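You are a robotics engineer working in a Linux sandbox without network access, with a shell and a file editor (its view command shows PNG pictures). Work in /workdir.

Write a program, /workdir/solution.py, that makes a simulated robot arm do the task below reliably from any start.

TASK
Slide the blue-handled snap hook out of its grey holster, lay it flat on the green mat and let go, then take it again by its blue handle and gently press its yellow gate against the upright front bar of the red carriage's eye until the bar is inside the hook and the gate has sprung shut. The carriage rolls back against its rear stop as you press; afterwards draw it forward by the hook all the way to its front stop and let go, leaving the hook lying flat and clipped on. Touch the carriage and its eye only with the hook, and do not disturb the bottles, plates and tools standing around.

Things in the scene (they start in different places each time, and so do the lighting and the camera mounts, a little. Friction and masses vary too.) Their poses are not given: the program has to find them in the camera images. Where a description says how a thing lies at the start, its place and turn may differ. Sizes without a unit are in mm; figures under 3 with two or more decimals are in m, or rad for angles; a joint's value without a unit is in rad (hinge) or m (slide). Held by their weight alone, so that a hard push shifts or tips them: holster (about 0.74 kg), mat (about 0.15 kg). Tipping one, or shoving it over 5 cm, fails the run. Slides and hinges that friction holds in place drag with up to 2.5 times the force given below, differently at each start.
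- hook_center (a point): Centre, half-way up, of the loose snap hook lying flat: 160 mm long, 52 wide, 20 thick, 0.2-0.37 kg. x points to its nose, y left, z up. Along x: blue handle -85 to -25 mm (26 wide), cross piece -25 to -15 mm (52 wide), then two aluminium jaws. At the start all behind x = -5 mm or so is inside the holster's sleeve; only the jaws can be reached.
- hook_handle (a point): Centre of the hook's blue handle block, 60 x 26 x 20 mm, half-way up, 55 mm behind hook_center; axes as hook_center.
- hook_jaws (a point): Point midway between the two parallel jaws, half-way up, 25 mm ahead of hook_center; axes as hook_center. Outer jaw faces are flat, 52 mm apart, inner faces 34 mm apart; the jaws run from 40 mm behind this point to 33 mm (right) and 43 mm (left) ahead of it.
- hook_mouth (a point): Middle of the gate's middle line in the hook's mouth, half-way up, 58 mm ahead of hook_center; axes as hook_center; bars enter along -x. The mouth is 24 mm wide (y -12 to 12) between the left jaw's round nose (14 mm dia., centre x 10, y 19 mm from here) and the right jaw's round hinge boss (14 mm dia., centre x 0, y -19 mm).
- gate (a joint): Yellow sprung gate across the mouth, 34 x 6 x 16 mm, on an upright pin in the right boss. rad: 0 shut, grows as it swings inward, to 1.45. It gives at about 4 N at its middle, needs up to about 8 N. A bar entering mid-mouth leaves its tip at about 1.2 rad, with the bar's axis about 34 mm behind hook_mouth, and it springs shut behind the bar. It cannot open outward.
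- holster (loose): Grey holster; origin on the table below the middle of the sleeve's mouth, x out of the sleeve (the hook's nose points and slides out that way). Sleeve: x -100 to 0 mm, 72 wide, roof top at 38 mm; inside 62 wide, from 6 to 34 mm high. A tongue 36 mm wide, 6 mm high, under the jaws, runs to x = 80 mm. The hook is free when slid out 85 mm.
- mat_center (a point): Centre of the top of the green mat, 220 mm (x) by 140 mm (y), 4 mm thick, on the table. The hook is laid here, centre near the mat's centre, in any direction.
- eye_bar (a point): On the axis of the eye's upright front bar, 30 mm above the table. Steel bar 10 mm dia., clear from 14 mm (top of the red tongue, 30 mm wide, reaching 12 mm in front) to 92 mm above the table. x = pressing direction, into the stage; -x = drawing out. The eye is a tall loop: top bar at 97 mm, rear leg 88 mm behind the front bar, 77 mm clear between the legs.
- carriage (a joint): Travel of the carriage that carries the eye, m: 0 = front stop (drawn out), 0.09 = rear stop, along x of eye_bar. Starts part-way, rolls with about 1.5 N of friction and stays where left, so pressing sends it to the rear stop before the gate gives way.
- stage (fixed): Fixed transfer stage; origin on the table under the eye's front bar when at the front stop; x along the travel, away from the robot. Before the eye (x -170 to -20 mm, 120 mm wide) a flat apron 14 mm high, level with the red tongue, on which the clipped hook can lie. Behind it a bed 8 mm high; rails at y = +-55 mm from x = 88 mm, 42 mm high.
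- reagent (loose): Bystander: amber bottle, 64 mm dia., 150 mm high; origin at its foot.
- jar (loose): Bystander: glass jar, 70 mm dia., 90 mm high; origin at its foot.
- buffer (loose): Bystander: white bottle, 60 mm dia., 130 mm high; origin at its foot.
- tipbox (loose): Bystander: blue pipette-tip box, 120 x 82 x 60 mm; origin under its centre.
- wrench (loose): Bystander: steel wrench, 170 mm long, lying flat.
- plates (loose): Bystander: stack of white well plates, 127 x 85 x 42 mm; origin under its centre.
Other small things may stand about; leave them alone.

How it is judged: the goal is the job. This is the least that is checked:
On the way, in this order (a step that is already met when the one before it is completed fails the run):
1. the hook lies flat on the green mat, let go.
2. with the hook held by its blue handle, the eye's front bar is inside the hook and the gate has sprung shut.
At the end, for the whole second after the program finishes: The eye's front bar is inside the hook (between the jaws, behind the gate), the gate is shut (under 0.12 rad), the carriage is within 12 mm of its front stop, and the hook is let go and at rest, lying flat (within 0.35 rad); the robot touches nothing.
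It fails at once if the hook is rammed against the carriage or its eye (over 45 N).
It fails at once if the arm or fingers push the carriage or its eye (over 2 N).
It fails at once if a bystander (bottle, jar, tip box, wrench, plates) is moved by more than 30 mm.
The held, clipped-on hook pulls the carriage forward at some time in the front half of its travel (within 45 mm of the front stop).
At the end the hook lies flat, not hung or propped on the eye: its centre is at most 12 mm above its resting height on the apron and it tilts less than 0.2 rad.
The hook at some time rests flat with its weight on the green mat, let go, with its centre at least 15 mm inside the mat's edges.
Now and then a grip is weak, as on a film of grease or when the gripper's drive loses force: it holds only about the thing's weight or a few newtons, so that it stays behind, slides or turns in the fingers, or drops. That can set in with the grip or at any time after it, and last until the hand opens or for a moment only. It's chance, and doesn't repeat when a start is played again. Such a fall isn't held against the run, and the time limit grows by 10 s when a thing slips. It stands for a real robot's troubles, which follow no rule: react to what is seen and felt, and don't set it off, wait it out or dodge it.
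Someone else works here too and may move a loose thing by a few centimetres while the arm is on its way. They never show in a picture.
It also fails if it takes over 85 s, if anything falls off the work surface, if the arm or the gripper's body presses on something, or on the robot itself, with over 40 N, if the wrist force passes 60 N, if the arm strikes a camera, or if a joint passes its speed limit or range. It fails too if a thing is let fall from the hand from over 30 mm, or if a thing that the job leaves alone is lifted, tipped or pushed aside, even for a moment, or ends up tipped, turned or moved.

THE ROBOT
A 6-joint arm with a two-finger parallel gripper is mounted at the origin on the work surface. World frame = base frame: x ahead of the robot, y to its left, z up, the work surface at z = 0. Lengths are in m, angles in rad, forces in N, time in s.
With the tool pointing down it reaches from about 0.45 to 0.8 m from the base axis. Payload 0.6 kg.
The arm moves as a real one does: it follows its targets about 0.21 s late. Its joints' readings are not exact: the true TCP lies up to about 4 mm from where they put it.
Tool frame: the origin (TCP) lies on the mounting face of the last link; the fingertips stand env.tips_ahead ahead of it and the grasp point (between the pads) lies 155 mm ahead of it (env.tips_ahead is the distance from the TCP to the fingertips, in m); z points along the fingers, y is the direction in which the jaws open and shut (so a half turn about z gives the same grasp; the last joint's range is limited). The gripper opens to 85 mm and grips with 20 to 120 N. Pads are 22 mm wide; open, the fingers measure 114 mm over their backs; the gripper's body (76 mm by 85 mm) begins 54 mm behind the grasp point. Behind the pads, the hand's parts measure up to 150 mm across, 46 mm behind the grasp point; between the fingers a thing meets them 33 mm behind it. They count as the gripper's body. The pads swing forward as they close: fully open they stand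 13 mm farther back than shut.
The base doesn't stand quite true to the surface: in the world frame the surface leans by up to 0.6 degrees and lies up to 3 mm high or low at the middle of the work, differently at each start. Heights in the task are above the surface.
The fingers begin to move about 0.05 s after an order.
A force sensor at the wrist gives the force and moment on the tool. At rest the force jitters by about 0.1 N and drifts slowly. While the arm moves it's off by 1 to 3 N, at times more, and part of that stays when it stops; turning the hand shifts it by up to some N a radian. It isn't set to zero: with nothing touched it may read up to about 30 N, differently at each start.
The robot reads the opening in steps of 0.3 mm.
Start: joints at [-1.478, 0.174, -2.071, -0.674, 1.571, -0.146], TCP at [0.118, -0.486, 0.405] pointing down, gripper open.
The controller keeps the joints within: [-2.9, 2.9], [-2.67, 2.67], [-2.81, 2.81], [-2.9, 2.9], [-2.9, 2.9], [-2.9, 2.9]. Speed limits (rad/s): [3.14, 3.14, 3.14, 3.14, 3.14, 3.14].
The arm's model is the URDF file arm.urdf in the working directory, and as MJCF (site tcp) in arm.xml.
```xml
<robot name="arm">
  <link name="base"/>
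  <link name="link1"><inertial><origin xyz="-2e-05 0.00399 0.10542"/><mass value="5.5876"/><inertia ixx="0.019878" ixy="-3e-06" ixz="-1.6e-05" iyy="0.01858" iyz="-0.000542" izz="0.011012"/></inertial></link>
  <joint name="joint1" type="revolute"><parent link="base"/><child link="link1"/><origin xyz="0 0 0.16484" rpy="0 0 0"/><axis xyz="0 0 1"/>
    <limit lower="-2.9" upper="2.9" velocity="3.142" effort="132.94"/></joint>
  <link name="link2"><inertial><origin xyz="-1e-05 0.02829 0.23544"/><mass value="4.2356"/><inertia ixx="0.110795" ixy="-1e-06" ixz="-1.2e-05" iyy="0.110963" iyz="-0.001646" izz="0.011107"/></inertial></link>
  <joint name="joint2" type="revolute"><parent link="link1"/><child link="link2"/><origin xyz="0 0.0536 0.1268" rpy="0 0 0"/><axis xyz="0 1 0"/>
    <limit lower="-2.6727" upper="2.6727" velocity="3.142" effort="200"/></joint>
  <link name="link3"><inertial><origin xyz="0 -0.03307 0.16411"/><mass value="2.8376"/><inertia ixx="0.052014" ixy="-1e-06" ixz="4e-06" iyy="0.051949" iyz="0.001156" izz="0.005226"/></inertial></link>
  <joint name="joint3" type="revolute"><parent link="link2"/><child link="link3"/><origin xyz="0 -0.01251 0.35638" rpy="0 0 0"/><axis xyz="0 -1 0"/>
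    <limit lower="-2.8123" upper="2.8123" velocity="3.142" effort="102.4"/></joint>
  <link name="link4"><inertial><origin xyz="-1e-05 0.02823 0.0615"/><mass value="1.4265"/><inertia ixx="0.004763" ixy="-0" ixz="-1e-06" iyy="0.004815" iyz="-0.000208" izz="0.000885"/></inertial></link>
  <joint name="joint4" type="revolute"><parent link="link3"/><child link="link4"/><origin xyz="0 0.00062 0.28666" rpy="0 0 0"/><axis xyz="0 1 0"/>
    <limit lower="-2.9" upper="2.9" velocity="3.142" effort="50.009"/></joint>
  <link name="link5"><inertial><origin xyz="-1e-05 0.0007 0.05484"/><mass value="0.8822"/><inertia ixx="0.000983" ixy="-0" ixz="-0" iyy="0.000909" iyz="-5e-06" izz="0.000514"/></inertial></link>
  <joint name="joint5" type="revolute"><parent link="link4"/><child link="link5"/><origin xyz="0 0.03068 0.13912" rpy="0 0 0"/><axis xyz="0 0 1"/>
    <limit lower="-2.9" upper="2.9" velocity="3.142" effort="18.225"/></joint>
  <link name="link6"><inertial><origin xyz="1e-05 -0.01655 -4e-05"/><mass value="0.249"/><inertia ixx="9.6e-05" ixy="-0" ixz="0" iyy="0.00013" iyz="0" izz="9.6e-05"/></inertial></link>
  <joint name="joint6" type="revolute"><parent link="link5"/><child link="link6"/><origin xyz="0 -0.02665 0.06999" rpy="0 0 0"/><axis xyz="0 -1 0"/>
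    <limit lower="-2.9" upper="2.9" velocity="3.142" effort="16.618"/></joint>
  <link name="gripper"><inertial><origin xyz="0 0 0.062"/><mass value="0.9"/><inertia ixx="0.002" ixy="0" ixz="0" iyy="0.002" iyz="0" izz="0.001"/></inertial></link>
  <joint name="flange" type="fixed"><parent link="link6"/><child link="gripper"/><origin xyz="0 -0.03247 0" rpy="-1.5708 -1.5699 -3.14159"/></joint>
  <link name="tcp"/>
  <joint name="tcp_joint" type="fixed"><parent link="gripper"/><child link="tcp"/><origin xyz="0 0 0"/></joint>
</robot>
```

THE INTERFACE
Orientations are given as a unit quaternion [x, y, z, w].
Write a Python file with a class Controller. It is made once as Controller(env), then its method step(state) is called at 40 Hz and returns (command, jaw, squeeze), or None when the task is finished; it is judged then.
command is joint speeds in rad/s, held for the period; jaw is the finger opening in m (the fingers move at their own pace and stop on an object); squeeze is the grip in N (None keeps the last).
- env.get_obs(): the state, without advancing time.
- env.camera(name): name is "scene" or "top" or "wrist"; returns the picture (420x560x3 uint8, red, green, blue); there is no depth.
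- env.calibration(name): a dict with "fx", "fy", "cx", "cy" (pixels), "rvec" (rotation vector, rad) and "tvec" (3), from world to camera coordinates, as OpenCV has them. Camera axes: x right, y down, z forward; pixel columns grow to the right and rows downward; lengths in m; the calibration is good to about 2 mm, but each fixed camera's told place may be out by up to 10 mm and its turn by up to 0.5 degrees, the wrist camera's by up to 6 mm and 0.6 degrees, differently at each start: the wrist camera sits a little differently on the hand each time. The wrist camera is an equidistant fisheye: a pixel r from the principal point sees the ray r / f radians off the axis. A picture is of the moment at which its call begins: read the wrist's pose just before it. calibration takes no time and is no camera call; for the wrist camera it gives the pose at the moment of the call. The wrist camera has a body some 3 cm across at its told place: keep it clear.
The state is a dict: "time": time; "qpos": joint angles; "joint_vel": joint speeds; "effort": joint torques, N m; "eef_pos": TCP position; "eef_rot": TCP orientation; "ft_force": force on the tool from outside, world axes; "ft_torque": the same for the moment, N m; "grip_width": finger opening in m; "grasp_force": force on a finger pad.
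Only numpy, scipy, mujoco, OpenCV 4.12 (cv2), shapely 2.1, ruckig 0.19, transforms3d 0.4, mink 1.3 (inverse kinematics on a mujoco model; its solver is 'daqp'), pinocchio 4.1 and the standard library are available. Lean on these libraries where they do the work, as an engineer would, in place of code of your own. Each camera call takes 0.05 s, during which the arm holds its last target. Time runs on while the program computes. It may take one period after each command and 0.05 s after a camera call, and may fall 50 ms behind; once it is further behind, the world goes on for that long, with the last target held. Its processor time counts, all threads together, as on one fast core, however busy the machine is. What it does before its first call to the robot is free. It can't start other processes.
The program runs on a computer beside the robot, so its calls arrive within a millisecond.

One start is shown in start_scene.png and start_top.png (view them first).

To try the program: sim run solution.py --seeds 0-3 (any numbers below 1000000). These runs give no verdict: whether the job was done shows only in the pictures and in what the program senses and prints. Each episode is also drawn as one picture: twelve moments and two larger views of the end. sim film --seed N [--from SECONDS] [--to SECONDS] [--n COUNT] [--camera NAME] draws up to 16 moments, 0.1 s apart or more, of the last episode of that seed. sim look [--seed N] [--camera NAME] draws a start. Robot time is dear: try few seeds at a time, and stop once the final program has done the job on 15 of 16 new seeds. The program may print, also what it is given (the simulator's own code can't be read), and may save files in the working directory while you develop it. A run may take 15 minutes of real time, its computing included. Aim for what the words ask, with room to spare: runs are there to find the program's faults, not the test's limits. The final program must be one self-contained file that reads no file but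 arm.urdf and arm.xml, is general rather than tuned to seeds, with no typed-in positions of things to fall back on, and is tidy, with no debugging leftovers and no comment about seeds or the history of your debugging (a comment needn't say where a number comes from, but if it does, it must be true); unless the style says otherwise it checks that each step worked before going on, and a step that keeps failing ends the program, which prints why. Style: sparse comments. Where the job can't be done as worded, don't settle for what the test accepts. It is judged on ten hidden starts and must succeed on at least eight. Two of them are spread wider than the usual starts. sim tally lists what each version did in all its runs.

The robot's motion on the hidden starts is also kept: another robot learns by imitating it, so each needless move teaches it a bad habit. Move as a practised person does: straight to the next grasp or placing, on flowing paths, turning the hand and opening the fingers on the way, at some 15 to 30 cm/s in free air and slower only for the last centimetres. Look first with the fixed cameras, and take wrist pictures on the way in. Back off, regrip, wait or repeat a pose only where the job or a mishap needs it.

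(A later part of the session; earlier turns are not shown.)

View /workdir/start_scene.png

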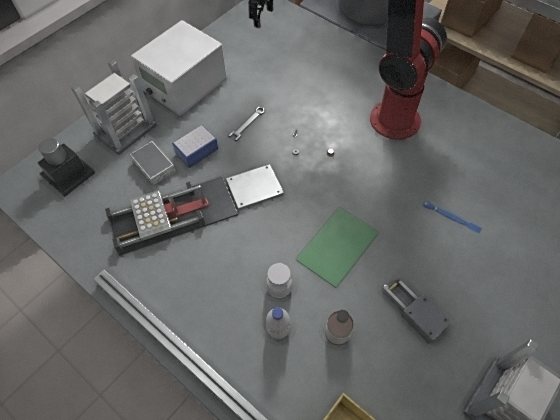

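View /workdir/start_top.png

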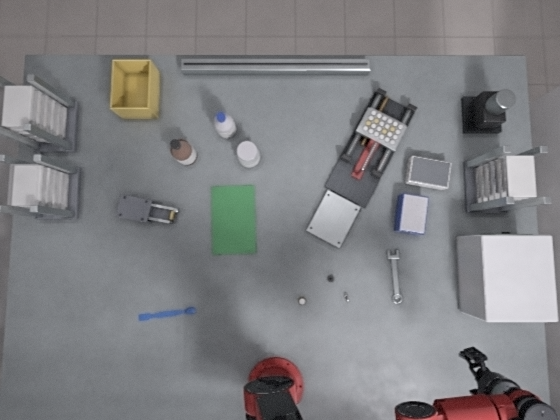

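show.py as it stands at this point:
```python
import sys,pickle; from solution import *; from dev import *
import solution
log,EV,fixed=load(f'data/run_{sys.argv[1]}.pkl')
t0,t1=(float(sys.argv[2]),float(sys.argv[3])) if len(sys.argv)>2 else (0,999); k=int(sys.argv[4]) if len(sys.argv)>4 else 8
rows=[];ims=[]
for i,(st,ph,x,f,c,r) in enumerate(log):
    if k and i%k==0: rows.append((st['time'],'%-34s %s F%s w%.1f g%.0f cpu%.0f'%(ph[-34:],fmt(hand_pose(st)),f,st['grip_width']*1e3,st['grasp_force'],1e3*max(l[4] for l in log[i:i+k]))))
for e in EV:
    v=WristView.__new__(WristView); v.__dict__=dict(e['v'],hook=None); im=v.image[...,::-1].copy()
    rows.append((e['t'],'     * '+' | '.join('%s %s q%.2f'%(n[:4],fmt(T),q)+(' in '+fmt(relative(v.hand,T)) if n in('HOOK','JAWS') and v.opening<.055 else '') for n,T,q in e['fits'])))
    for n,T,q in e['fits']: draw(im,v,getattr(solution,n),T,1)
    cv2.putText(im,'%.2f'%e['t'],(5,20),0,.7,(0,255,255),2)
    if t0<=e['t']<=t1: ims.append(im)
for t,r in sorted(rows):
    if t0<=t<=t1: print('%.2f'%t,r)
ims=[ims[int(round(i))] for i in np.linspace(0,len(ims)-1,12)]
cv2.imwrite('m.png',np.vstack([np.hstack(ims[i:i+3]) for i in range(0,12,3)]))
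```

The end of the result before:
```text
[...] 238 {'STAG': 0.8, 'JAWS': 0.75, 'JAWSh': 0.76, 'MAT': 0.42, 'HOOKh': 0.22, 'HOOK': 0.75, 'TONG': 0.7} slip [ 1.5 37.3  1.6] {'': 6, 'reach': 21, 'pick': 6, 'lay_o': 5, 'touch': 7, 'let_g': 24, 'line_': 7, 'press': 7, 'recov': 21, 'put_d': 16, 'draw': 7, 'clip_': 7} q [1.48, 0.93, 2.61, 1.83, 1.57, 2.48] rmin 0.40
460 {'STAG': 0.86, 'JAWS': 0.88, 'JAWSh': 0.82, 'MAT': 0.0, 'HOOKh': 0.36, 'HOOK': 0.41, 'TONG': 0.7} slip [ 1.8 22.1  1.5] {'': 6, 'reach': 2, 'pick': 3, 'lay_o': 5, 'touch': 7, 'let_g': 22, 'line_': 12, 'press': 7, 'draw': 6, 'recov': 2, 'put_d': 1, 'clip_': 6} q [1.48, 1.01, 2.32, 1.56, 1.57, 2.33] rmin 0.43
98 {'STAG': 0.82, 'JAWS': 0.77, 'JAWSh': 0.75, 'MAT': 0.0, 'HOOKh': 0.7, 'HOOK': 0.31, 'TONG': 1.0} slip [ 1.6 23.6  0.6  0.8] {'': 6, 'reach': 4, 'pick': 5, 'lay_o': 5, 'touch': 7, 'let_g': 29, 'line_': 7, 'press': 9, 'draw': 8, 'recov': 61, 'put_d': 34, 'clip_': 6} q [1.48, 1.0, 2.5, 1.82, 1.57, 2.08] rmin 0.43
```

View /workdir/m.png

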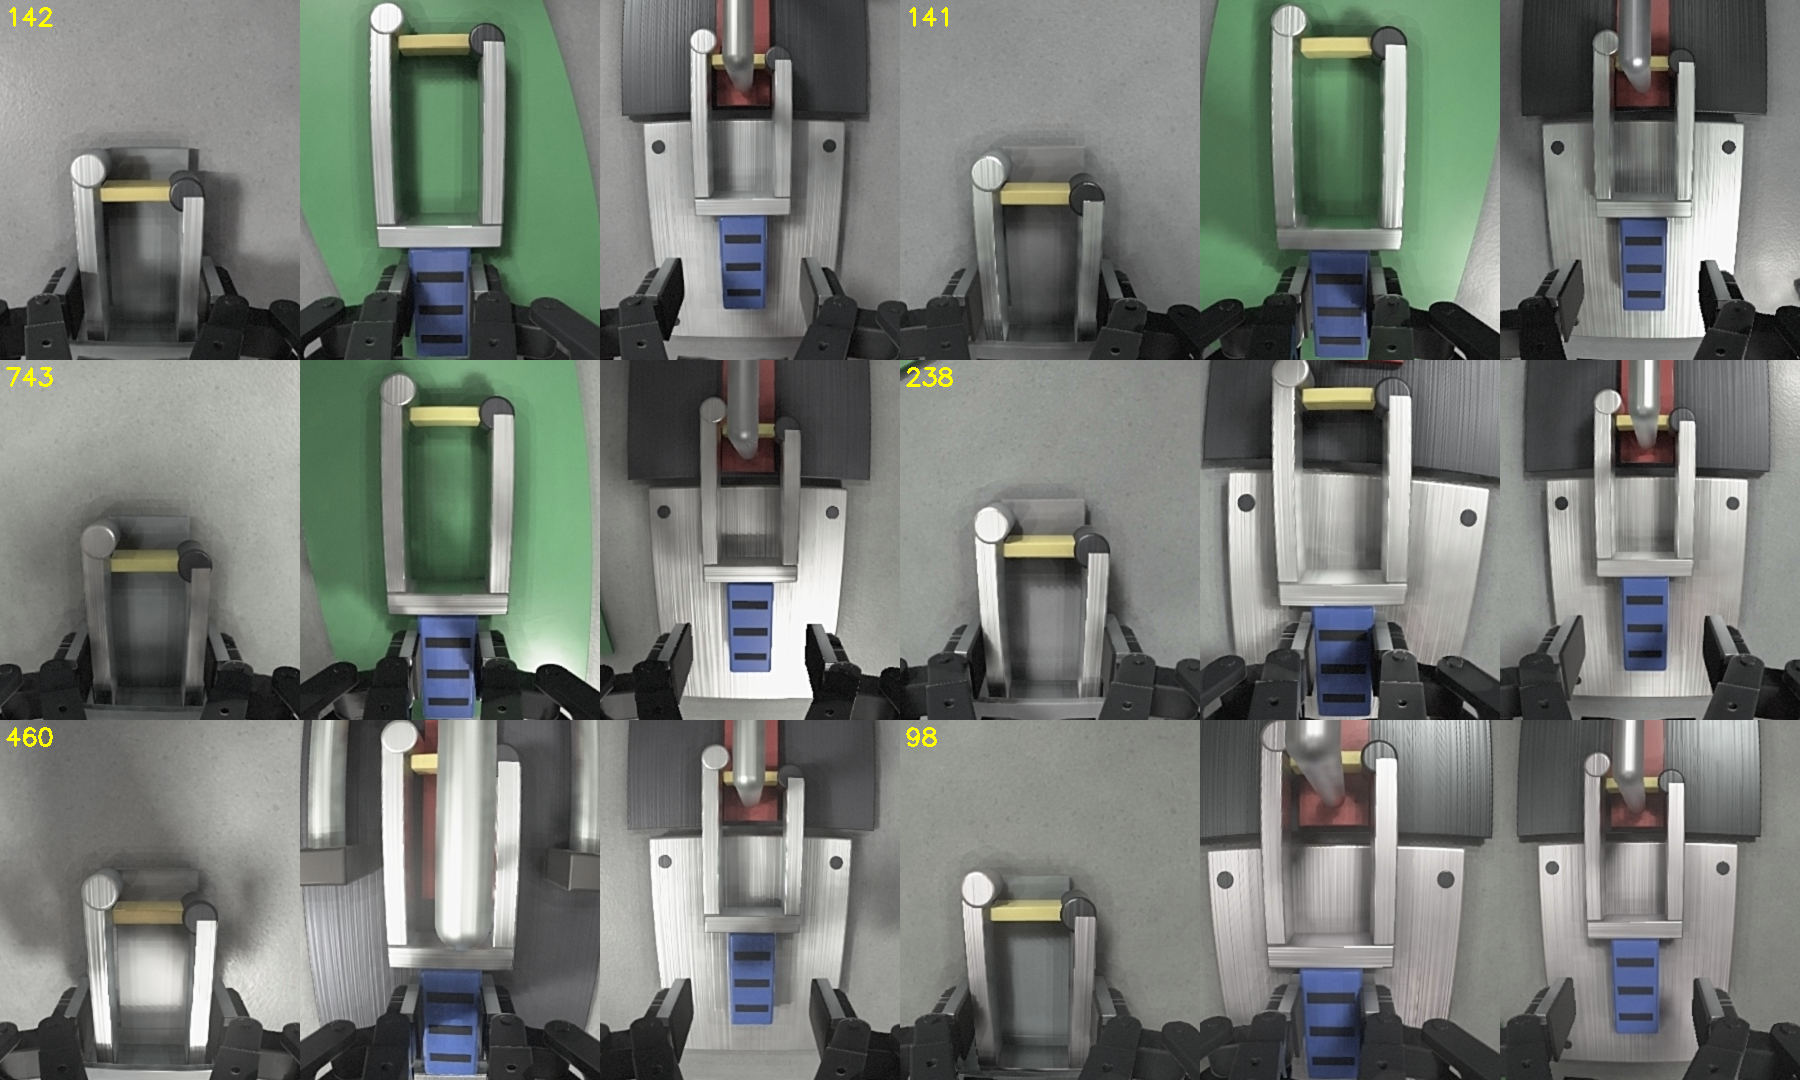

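```bash
cd /workdir; f(){ python3 show.py $@ 2>/dev/null | sed 's/clip_and_draw.//; s/  */ /g; s/ cpu.*//' | cut -c1-140; echo; }; f 238 12.6 15.2 4; f 460 15.5 25 16;  f 141 7.2 9 5; f 98 15.8 23.3 10
```

View /workdir/m.png

```text
12.67 line_up/carry [400.2 -44.3 50.1] [-28.4 -0. -0.1] F[ 1.1 -0.5 -6.1] w24.1 g90
12.77 line_up/carry [401.7 -65.6 49.9] [-28.9 0. -0.1] F[ 0.5 0.8 -5.8] w24.1 g90
12.84 * HOOK [441.6 -93.1 37.4] [-29.4 0.4 -0.1] q0.86 in [ 45.1 -0.1 -12.5] [-0.3 0.4 -0. ]
12.92 press/carry [404.9 -97.1 50.5] [-29.9 -0.1 -0. ] F[ 1.2 -0.1 -3.5] w29.1 g0
13.02 press/carry [ 406.5 -113.3 50.1] [-30.3 -0.1 -0. ] F[ 1. 0.5 -3.8] w29.1 g0
13.09 * HOOK [ 477.7 -158.9 37.7] [-31.3 -0.1 -0.1] q0.22 in [ 82.2 -0.5 -12.3] [-0.8 0. -0.1]
13.17 recover/wait [ 413. -129.9 48.2] [-30.7 -0.3 -0. ] F[ 0.5 0.5 -2.6] w29.1 g1
13.27 recover/wait [ 420.5 -136.7 48.7] [-30.8 -0.8 0. ] F[-1.9 2.4 13.9] w22.0 g84
13.37 recover/wait [ 424.2 -140. 48.7] [-30.8 -1. 0. ] F[-3.4 3.8 17.8] w22.0 g84
13.47 recover/put_down [ 425.9 -141.4 48.7] [-30.8 -1.1 0. ] F[-1.3 0.7 3.4] w22.0 g85
13.57 recover/put_down [ 426.6 -142. 48.7] [-30.8 -1.1 0. ] F[-1.8 0.5 4.6] w22.0 g85
13.67 recover/put_down [ 427.4 -142.5 48.6] [-30.8 -1.2 0. ] F[-3.2 1. 10.4] w22.0 g86
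13.77 recover/put_down/let_go [ 428.8 -143.3 48.6] [-30.8 -1.5 0. ] F[-5.1 1.6 18.4] w22.0 g87
13.87 recover/put_down/let_go [ 428.9 -143.5 46. ] [-30.8 -1.3 0. ] F[ 4.3 -3.8 -2.1] w27.9 g0
13.97 recover/put_down/let_go [ 423. -140.4 40.5] [-30.8 -0. -0. ] F[ 3.5 -2.1 -21.6] w42.8 g0
14.07 recover/wait [ 422.9 -140.7 41. ] [-30.9 -0.1 -0. ] F[ 3.8 -2.7 -21. ] w55.5 g0
14.17 recover/wait [ 423.5 -141.2 41.8] [-30.9 -0.2 -0. ] F[ 4.2 -3.4 -20. ] w56.1 g0
14.27 recover/wait [ 423.3 -141.1 42.4] [-30.9 -0.1 -0. ] F[ 4.3 -3.3 -20.7] w56.1 g0
14.37 recover/wait [ 423.1 -140.8 45.1] [-30.9 -0. -0. ] F[ 4.2 -3.3 -20.8] w56.1 g0
14.47 recover/wait [ 423.2 -140.9 51.2] [-30.9 -0. -0. ] F[ 4.2 -2.9 -20.7] w56.1 g0
14.57 recover/wait [ 423.6 -141.1 59. ] [-30.9 -0.1 -0. ] F[ 4.3 -3. -20.6] w56.1 g0
14.67 pick/reach_for [ 423.9 -141.2 65.2] [-30.9 -0.2 -0. ] F[ 4.3 -2.8 -20.4] w56.1 g0
14.72 * HOOK [ 465.3 -161.2 21. ] [-27.3 -0.5 2. ] q0.75
14.82 pick/reach_for [ 423.5 -141. 68.8] [-30.9 -0.1 -0. ] F[ 4.3 -3.2 -20.2] w56.1 g0
14.92 pick/reach_for [ 423.3 -140.9 69.4] [-30.8 -0. -0. ] F[ 3.8 -3.2 -20.3] w56.1 g0
14.97 * HOOK [ 465.3 -161.3 21.1] [-27.3 -0.5 2.1] q0.78
15.07 pick/reach_for [ 423. -140.7 69.3] [-29.6 0.1 -0. ] F[-0. -0.1 -0.2] w56.1 g0
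15.17 pick/reach_for [ 424. -141.2 69.7] [-28.6 0. -0. ] F[-0.3 0.4 -0.2] w56.1 g0

15.59 * HOOK [ 664.7 -277.4 22.7] [-21.5 -1.5 -0.1] q0.40 in [ 49.8 -0.4 -17.9] [-0. -1.4 -0.1]
15.79 recover/wait [ 601.8 -252.7 41.1] [-21.4 -0.1 0. ] F[ 1.1 -0.3 -2. ] w26.4 g0
15.84 * HOOK [ 664.2 -277.5 22.9] [-22. -5.1 -0. ] q0.58 in [ 67.1 -0.3 -18.3] [-0.6 -5. -0. ]
16.24 recover/put_down [ 575.3 -242.8 41.5] [-21.4 -0.2 -0. ] F[-0.3 0.1 -0.3] w26.4 g0
16.64 recover/put_down [ 573.8 -242.4 37.1] [-21.4 -0.2 -0. ] F[-0. 0.4 -0.1] w26.4 g0
17.04 recover/put_down/let_go [ 573.6 -243.6 29.1] [-21.3 -0.3 -0.3] F[-13.3 3.2 18.1] w28.8 g5
17.44 recover/wait [ 573.5 -242.8 29. ] [-21.4 -0.1 -0. ] F[-0.1 -0.2 -0.1] w56.1 g0
17.84 recover/wait [ 574.4 -242.9 59.2] [-21.4 -0.2 -0. ] F[-1. -0.1 0.1] w56.1 g0
17.97 * HOOK [ 633.1 -264.9 15.5] [-21.2 -0.9 -0.3] q0.41
18.29 recover/wait [ 572.9 -242. 72.4] [-21.4 0.2 0. ] F[ 0. 0.3 -1.1] w56.1 g0
18.69 recover/wait [ 573.5 -242.3 133.2] [-21.4 0.1 0. ] F[ 0.9 -0.4 -0.7] w56.1 g0
19.04 * HOOK [ 633.1 -266. 12. ] [-19.4 -0.4 -0.7] q0.45
19.29 * HOOK [ 662.8 -276.7 19.4] [-20.7 2.1 -1.1] q0.70
19.37 pick/reach_for [ 573.3 -242.2 184.2] [-21.4 0.1 -0. ] F[-0. 0.4 -0.4] w56.1 g0
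19.54 * HOOK [ 662.8 -276.6 19. ] [-20.8 1.8 -1. ] q0.76
19.79 * HOOK [ 663.2 -276.3 18.3] [-20.9 2.4 -0.6] q0.77
19.87 pick/reach_for [ 605.6 -256.2 153.6] [-20.3 0.1 -0. ] F[ 0.1 0.1 -0.2] w56.1 g0
20.04 * HOOK [ 663.3 -276.1 16.2] [-20.8 0.4 -1.6] q0.77
20.29 * HOOK [ 663. -276.1 16.5] [-21.1 0.1 -4.7] q0.84
20.37 pick/reach_for [ 620.8 -260.2 69.3] [-20.8 0.3 0. ] F[-0.4 -0.1 -0.7] w56.1 g0
20.54 * HOOK [ 663. -276.1 16.3] [-20.9 -0.9 -4.3] q0.73
20.79 * HOOK [ 662.8 -276. 15.9] [-20.9 -1.9 -4.1] q0.75
20.87 pick/reach_for [ 621.1 -259.3 32.3] [-21. 0.1 -0. ] F[-0.1 0.1 -0.6] w56.1 g0
21.27 pick [ 621.4 -259.9 28. ] [-20.9 -0.2 -0.1] F[-0.5 -0.5 0.7] w24.1 g88
21.39 * HOOK [ 663.2 -276.2 15.8] [-21. -1.9 -3.1] q0.74 in [ 44.8 -0.3 -12.3] [-0.1 -1.8 -3. ]
21.44 * TONG [ 643.8 -272. -3.1] [-21.8 0. -0. ] q1.00
21.69 * HOOK [ 663.2 -276.2 15.5] [-21. -2.5 -3.1] q0.73 in [ 44.7 -0.3 -12.5] [-0.1 -2.3 -3. ]
21.82 line_up/carry [ 619. -258.6 29.3] [-21. 0.3 0. ] F[ 0.8 -1.1 -3.4] w24.1 g88
21.94 * HOOK [ 660.1 -273.4 20.1] [-21.1 -1.2 -2.8] q0.78 in [ 44.8 -0.3 -12.4] [-0.2 -1.7 -3. ]
22.19 * HOOK [ 646.1 -268.2 35. ] [-20.9 -1.3 -2.9] q0.79 in [ 44.6 -0.3 -12.9] [ 0. -1.4 -3. ]
22.32 line_up/carry [ 572.9 -239.9 50.9] [-21. 0.2 0.1] F[ 5.2 -1.2 -3.7] w24.1 g88
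22.44 * HOOK [ 599. -250. 37.5] [-21.2 -1.5 -2.9] q0.75 in [ 44.8 -0.2 -13.1] [-0.1 -1.9 -3. ] | STAG [ 590.9 -250.2 -3.1] [-21.9 -0. 0. ] q
22.69 * HOOK [ 559.8 -235.8 37.1] [-21.6 -0.7 -2.9] q0.76 in [ 44.8 -0. -13.2] [-0.2 -1.7 -3. ] | STAG [ 590.3 -250.5 -3.1] [-21.8 -0. -0. ]
22.82 press/carry [ 508.8 -217.2 50.1] [-21.5 1.4 0. ] F[ 2.4 0.4 -3.7] w24.1 g89
22.94 * HOOK [ 550.3 -233.9 34.2] [-21.8 0.4 -3. ] q0.79 in [ 44.8 -0. -13.1] [-0.2 -1.1 -3. ] | STAG [ 590.4 -250.6 -3.1] [-21.8 -0. -0. ] 
23.19 * HOOK [ 563.6 -238.6 28.2] [-22. 0.5 -3. ] q0.76 in [ 44.8 -0. -12.9] [-0.3 -1.3 -3. ] | STAG [ 590.4 -250.5 -3.2] [-21.8 0. 0. ] q0.
23.32 press/carry [ 535.1 -226.9 41.7] [-21.7 1.8 -0. ] F[ 0.2 0.1 -4.3] w24.1 g89
23.44 * HOOK [ 581.8 -245.6 27.3] [-21.8 0.5 -3. ] q0.76 in [ 44.8 -0.2 -12.8] [-0.2 -1.3 -3. ] | STAG [ 590.4 -250.3 -3.2] [-21.8 0. 0. ] q
23.69 * HOOK [ 599.8 -252.8 26.3] [-21.9 -0.8 -3. ] q0.59 in [ 44.9 -0.1 -13.4] [-0.2 -2.6 -3. ]
23.82 press/carry [ 567.4 -239.7 40.4] [-21.7 2. -0. ] F[-2.3 1.4 -3.9] w24.1 g89
23.94 * HOOK [ 611.7 -257.5 25.9] [-21.7 0.7 -3. ] q0.70 in [ 44.9 -0.2 -12.8] [-0.1 -1.3 -3. ]
24.19 * HOOK [ 622.3 -261.8 27.1] [-21.8 0.4 -3. ] q0.66 in [ 44.8 -0.2 -12.7] [-0.1 -1.5 -3. ]
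24.32 press/carry [ 587.9 -247.9 41.5] [-21.7 1.8 -0. ] F[-1.9 1.8 -4.4] w24.1 g89
24.44 * HOOK [ 631.9 -265.6 27.4] [-21.7 0.3 -3. ] q0.66 in [ 44.8 -0.2 -12.7] [-0.1 -1.5 -3. ]
24.69 * HOOK [ 641.3 -269.3 27.5] [-21.7 0.3 -3. ] q0.66 in [ 44.8 -0.2 -12.7] [-0.1 -1.5 -3. ]
24.82 press/carry [ 606.7 -255.4 41.6] [-21.7 1.8 -0. ] F[-2.1 1.6 -4.6] w24.1 g89
24.94 * HOOK [ 650.7 -273.1 27.6] [-21.7 0.2 -3. ] q0.66 in [ 44.8 -0.2 -12.7] [-0.1 -1.6 -3. ]

7.29 lay_on_mat/carry [498.8 179.6 36.9] [-80.7 -0. 0.1] F[ 0.9 -0.6 -1.9] w55.8 g0
7.37 * HOOK [497.7 193.6 26.4] [-81.7 0.9 -0. ] q0.65 | MAT [541.9 85.8 -0.5] [-5.2 0. -0. ] q0.92
7.47 lay_on_mat/carry [511.2 160.3 37.4] [-64.2 -0.1 0.2] F[ 0.9 -1.6 -0.8] w53.5 g0
7.62 * HOOK [501.2 183.4 28.8] [-57.2 -0.4 0.5] q0.22 in [-35.9 1.6 -10. ] [-3.4 -0.2 -0.1]
7.64 recover/wait [529. 146.8 39.8] [-45.6 -0.5 0.8] F[-0.4 0.7 14.3] w27.9 g8
7.77 recover/wait [538.5 136.3 40. ] [-33.4 -0.8 0.8] F[-0.1 1.3 18.1] w8.9 g9
7.89 recover/wait [546.3 124.1 39.6] [-22.8 -0.9 0.7] F[ 2.6 1.1 14.6] w-0.0 g8
8.02 recover/wait [549.7 118.5 39.6] [-17.8 -1. 0.6] F[ 2.2 1.6 15.5] w-0.0 g8
8.14 recover/put_down/let_go [551.2 116.9 39.8] [-15.8 -1. 0.6] F[ 1.1 2.5 -0.4] w5.9 g7
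8.27 recover/put_down/let_go [551.5 116. 39.6] [-15.1 -1. 0.6] F[ 2.2 1.6 -1.7] w24.7 g7
8.39 recover/put_down/let_go [550.2 115.2 37.9] [-14.9 -0.8 0.4] F[ 2.3 0.3 -6.8] w43.4 g4
8.52 recover/put_down/let_go [547.4 114.1 34.6] [-14.9 -0.2 0.1] F[ 1.7 -2. -15.6] w61.8 g0
8.64 recover/wait [546.4 113.7 33.1] [-14.9 -0. 0. ] F[ 1.4 -2.7 -15.5] w67.1 g0
8.77 recover/wait [546.3 113.7 33.1] [-14.9 0. 0. ] F[ 2.1 -1.9 -14.2] w67.1 g1
8.89 recover/wait [544.6 113.4 35.2] [-14.9 0.3 -0.1] F[ 1.7 -2.1 -17.3] w67.1 g0

15.80 * HOOK [ 647.2 -139. 25.8] [-30.6 0.2 -0.1] q0.80 in [ 45.2 0. -12.5] [-0.3 0.6 -0.1]
15.88 draw/carry [ 597.7 -109.8 38.9] [-30.3 -0.5 0.1] F[ 1.1 0.3 -2.7] w26.7 g0
16.05 * HOOK [ 646.4 -138.3 24.8] [-30.1 -4.2 -0. ] q0.70 in [ 68.6 0. -14.8] [ 0.2 -3.7 -0.1]
16.18 recover/wait [572.3 -95.2 39. ] [-30.3 -0.6 0.1] F[ 0.8 -0. -3.3] w26.7 g0
16.43 recover/put_down [562. -89.6 37.5] [-30.2 -0.3 0. ] F[-0.3 -0.1 0.1] w26.7 g0
16.68 recover/put_down [561. -88.9 36.5] [-30.2 -0.4 0. ] F[ 0.4 -0.5 0.7] w26.7 g0
16.93 recover/put_down [559.2 -88.3 29.4] [-30.2 -0.1 -0. ] F[ 0.1 -0.7 0. ] w26.7 g0
17.18 recover/put_down/let_go [559.8 -89.4 26.2] [-30.3 -0.3 -0. ] F[ 0.5 -2.5 0.5] w40.1 g0
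17.43 recover/wait [559.8 -88. 26.8] [-30.2 -0.1 0. ] F[-0.2 -0.2 0.1] w56.1 g0
17.68 recover/wait [559.3 -88. 35.1] [-30.2 -0. -0. ] F[-0.2 0.1 -0.4] w56.1 g0
17.93 recover/wait [560.5 -88.5 60.2] [-30.2 -0.2 0. ] F[-0. -0.2 0.6] w56.1 g0
18.03 * HOOK [ 608.3 -117. 15.5] [-30.9 0.5 -0.2] q0.37
18.23 recover/wait [559.3 -88.3 69.2] [-30.3 0. -0. ] F[ 0. -0.7 0. ] w56.1 g0
18.48 recover/wait [558.5 -88.1 83.1] [-30.3 0.2 -0.1] F[-0.1 -0.4 -0.5] w56.1 g0
18.73 recover/wait [559.1 -88.2 127.6] [-30.3 0.1 -0. ] F[ 0.5 -0.2 0.1] w56.1 g0
18.98 recover/wait [559.6 -88.3 171. ] [-30.3 -0.1 0. ] F[-0.4 -0.7 0.9] w56.1 g0
19.10 * HOOK [ 602.1 -112.5 14.5] [-31. -0.1 -0. ] q0.31
19.35 * HOOK [ 644. -137.8 15.2] [-31. 2. -1.8] q0.85
19.48 pick/reach_for [559.5 -88.3 184.4] [-30.3 0.1 -0. ] F[-0. 0. -0.] w56.1 g0
19.60 * HOOK [ 644.5 -138.2 15.7] [-31.1 1. -3. ] q0.84
19.77 pick/reach_for [ 577. -100.2 174.8] [-30.3 -0.1 0. ] F[-0.9 0.2 1.1] w56.1 g0
19.85 * HOOK [ 645.3 -138.5 14.9] [-31.3 -0.6 -2.9] q0.86
20.10 * HOOK [ 645. -137.9 13.6] [-31.1 0.6 -1.9] q0.83
20.12 pick/reach_for [ 604.5 -114.1 118.8] [-31.1 0. -0. ] F[ 0.5 -0.7 0.9] w56.1 g0
20.35 * HOOK [ 644.9 -138. 13.3] [-31. 0.7 -1.2] q0.83
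20.43 pick/reach_for [ 606.3 -114.8 67.9] [-31.2 0.3 -0.1] F[ 0. 0.5 -1.3] w56.1 g0
20.60 * HOOK [ 645.3 -138.1 14.2] [-30.9 0.9 1.1] q0.83
20.73 pick/reach_for [ 607. -115.1 43.2] [-31. 0. -0.] F[-0.4 0.5 -0.4] w56.1 g0
20.98 pick/reach_for [ 606.7 -115.4 30.2] [-30.9 0. -0. ] F[-0.4 0.1 -0.8] w56.1 g0
21.23 pick [ 607. -115.6 27.8] [-30.9 -0.1 0. ] F[ 0.1 0.3 -0.6] w35.3 g0
21.48 * HOOK [ 646. -138.6 15.5] [-31.1 0.8 1. ] q0.79 in [ 44.9 0.1 -12.7] [-0.2 0.9 1. ]
21.53 * TONG [ 627.4 -127.8 -7.6] [-30.5 0. -0. ] q1.00
21.57 line_up/carry [ 607.5 -115.7 28. ] [-30.9 -0.1 0. ] F[-1.2 0.1 2.9] w24.1 g91
21.78 * HOOK [ 646.1 -138.6 15.5] [-31.1 1. 1. ] q0.77 in [ 44.9 0.1 -12.6] [-0.2 1.1 1. ]
21.88 line_up/carry [ 605.9 -115.4 29.1] [-30.9 0.2 -0.1] F[ 3.1 -0.6 -5.1] w24.1 g90
22.03 * HOOK [ 643.7 -138.2 20.6] [-31.1 1.4 0.9] q0.80 in [ 44.9 0.1 -12.6] [-0.2 1.1 1. ]
22.18 line_up/carry [ 599.4 -112.4 42.7] [-31. -0.2 -0. ] F[ 4.3 -2.8 -5.5] w24.1 g90
22.28 * HOOK [ 632.9 -132.4 30.6] [-31.2 1.2 0.9] q0.77 in [ 45.1 0.1 -12.5] [-0.2 1.4 1. ] | STAG [ 629.8 -128.6 -6.8] [-30.4 0. 0. ] q0.95
22.48 line_up/carry [553.3 -84.8 43.7] [-30.8 -0.5 -0. ] F[ 3.5 -2.1 -4.7] w24.1 g90
22.53 * HOOK [ 592.2 -107.7 31.3] [-31.2 1. 0.9] q0.73 in [ 45. 0.3 -12.8] [-0.4 1.5 1. ] | STAG [ 629.3 -129. -7.4] [-30.6 -0. -0. ] q0.84 
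22.77 recover/put_down/wait [546.3 -82. 57.5] [-31. -3.3 0. ] F[ 29.5 -18. -3.1] w24.1 g91
23.02 recover/put_down/wait [547.1 -81.7 51.9] [-30.9 -2. 0. ] F[14.3 -8.8 -1.7] w24.1 g91
23.27 recover/put_down/wait [547.9 -81.2 45.7] [-30.6 -0.7 -0. ] F[ 2.3 -1.3 -4.3] w24.1 g91
```

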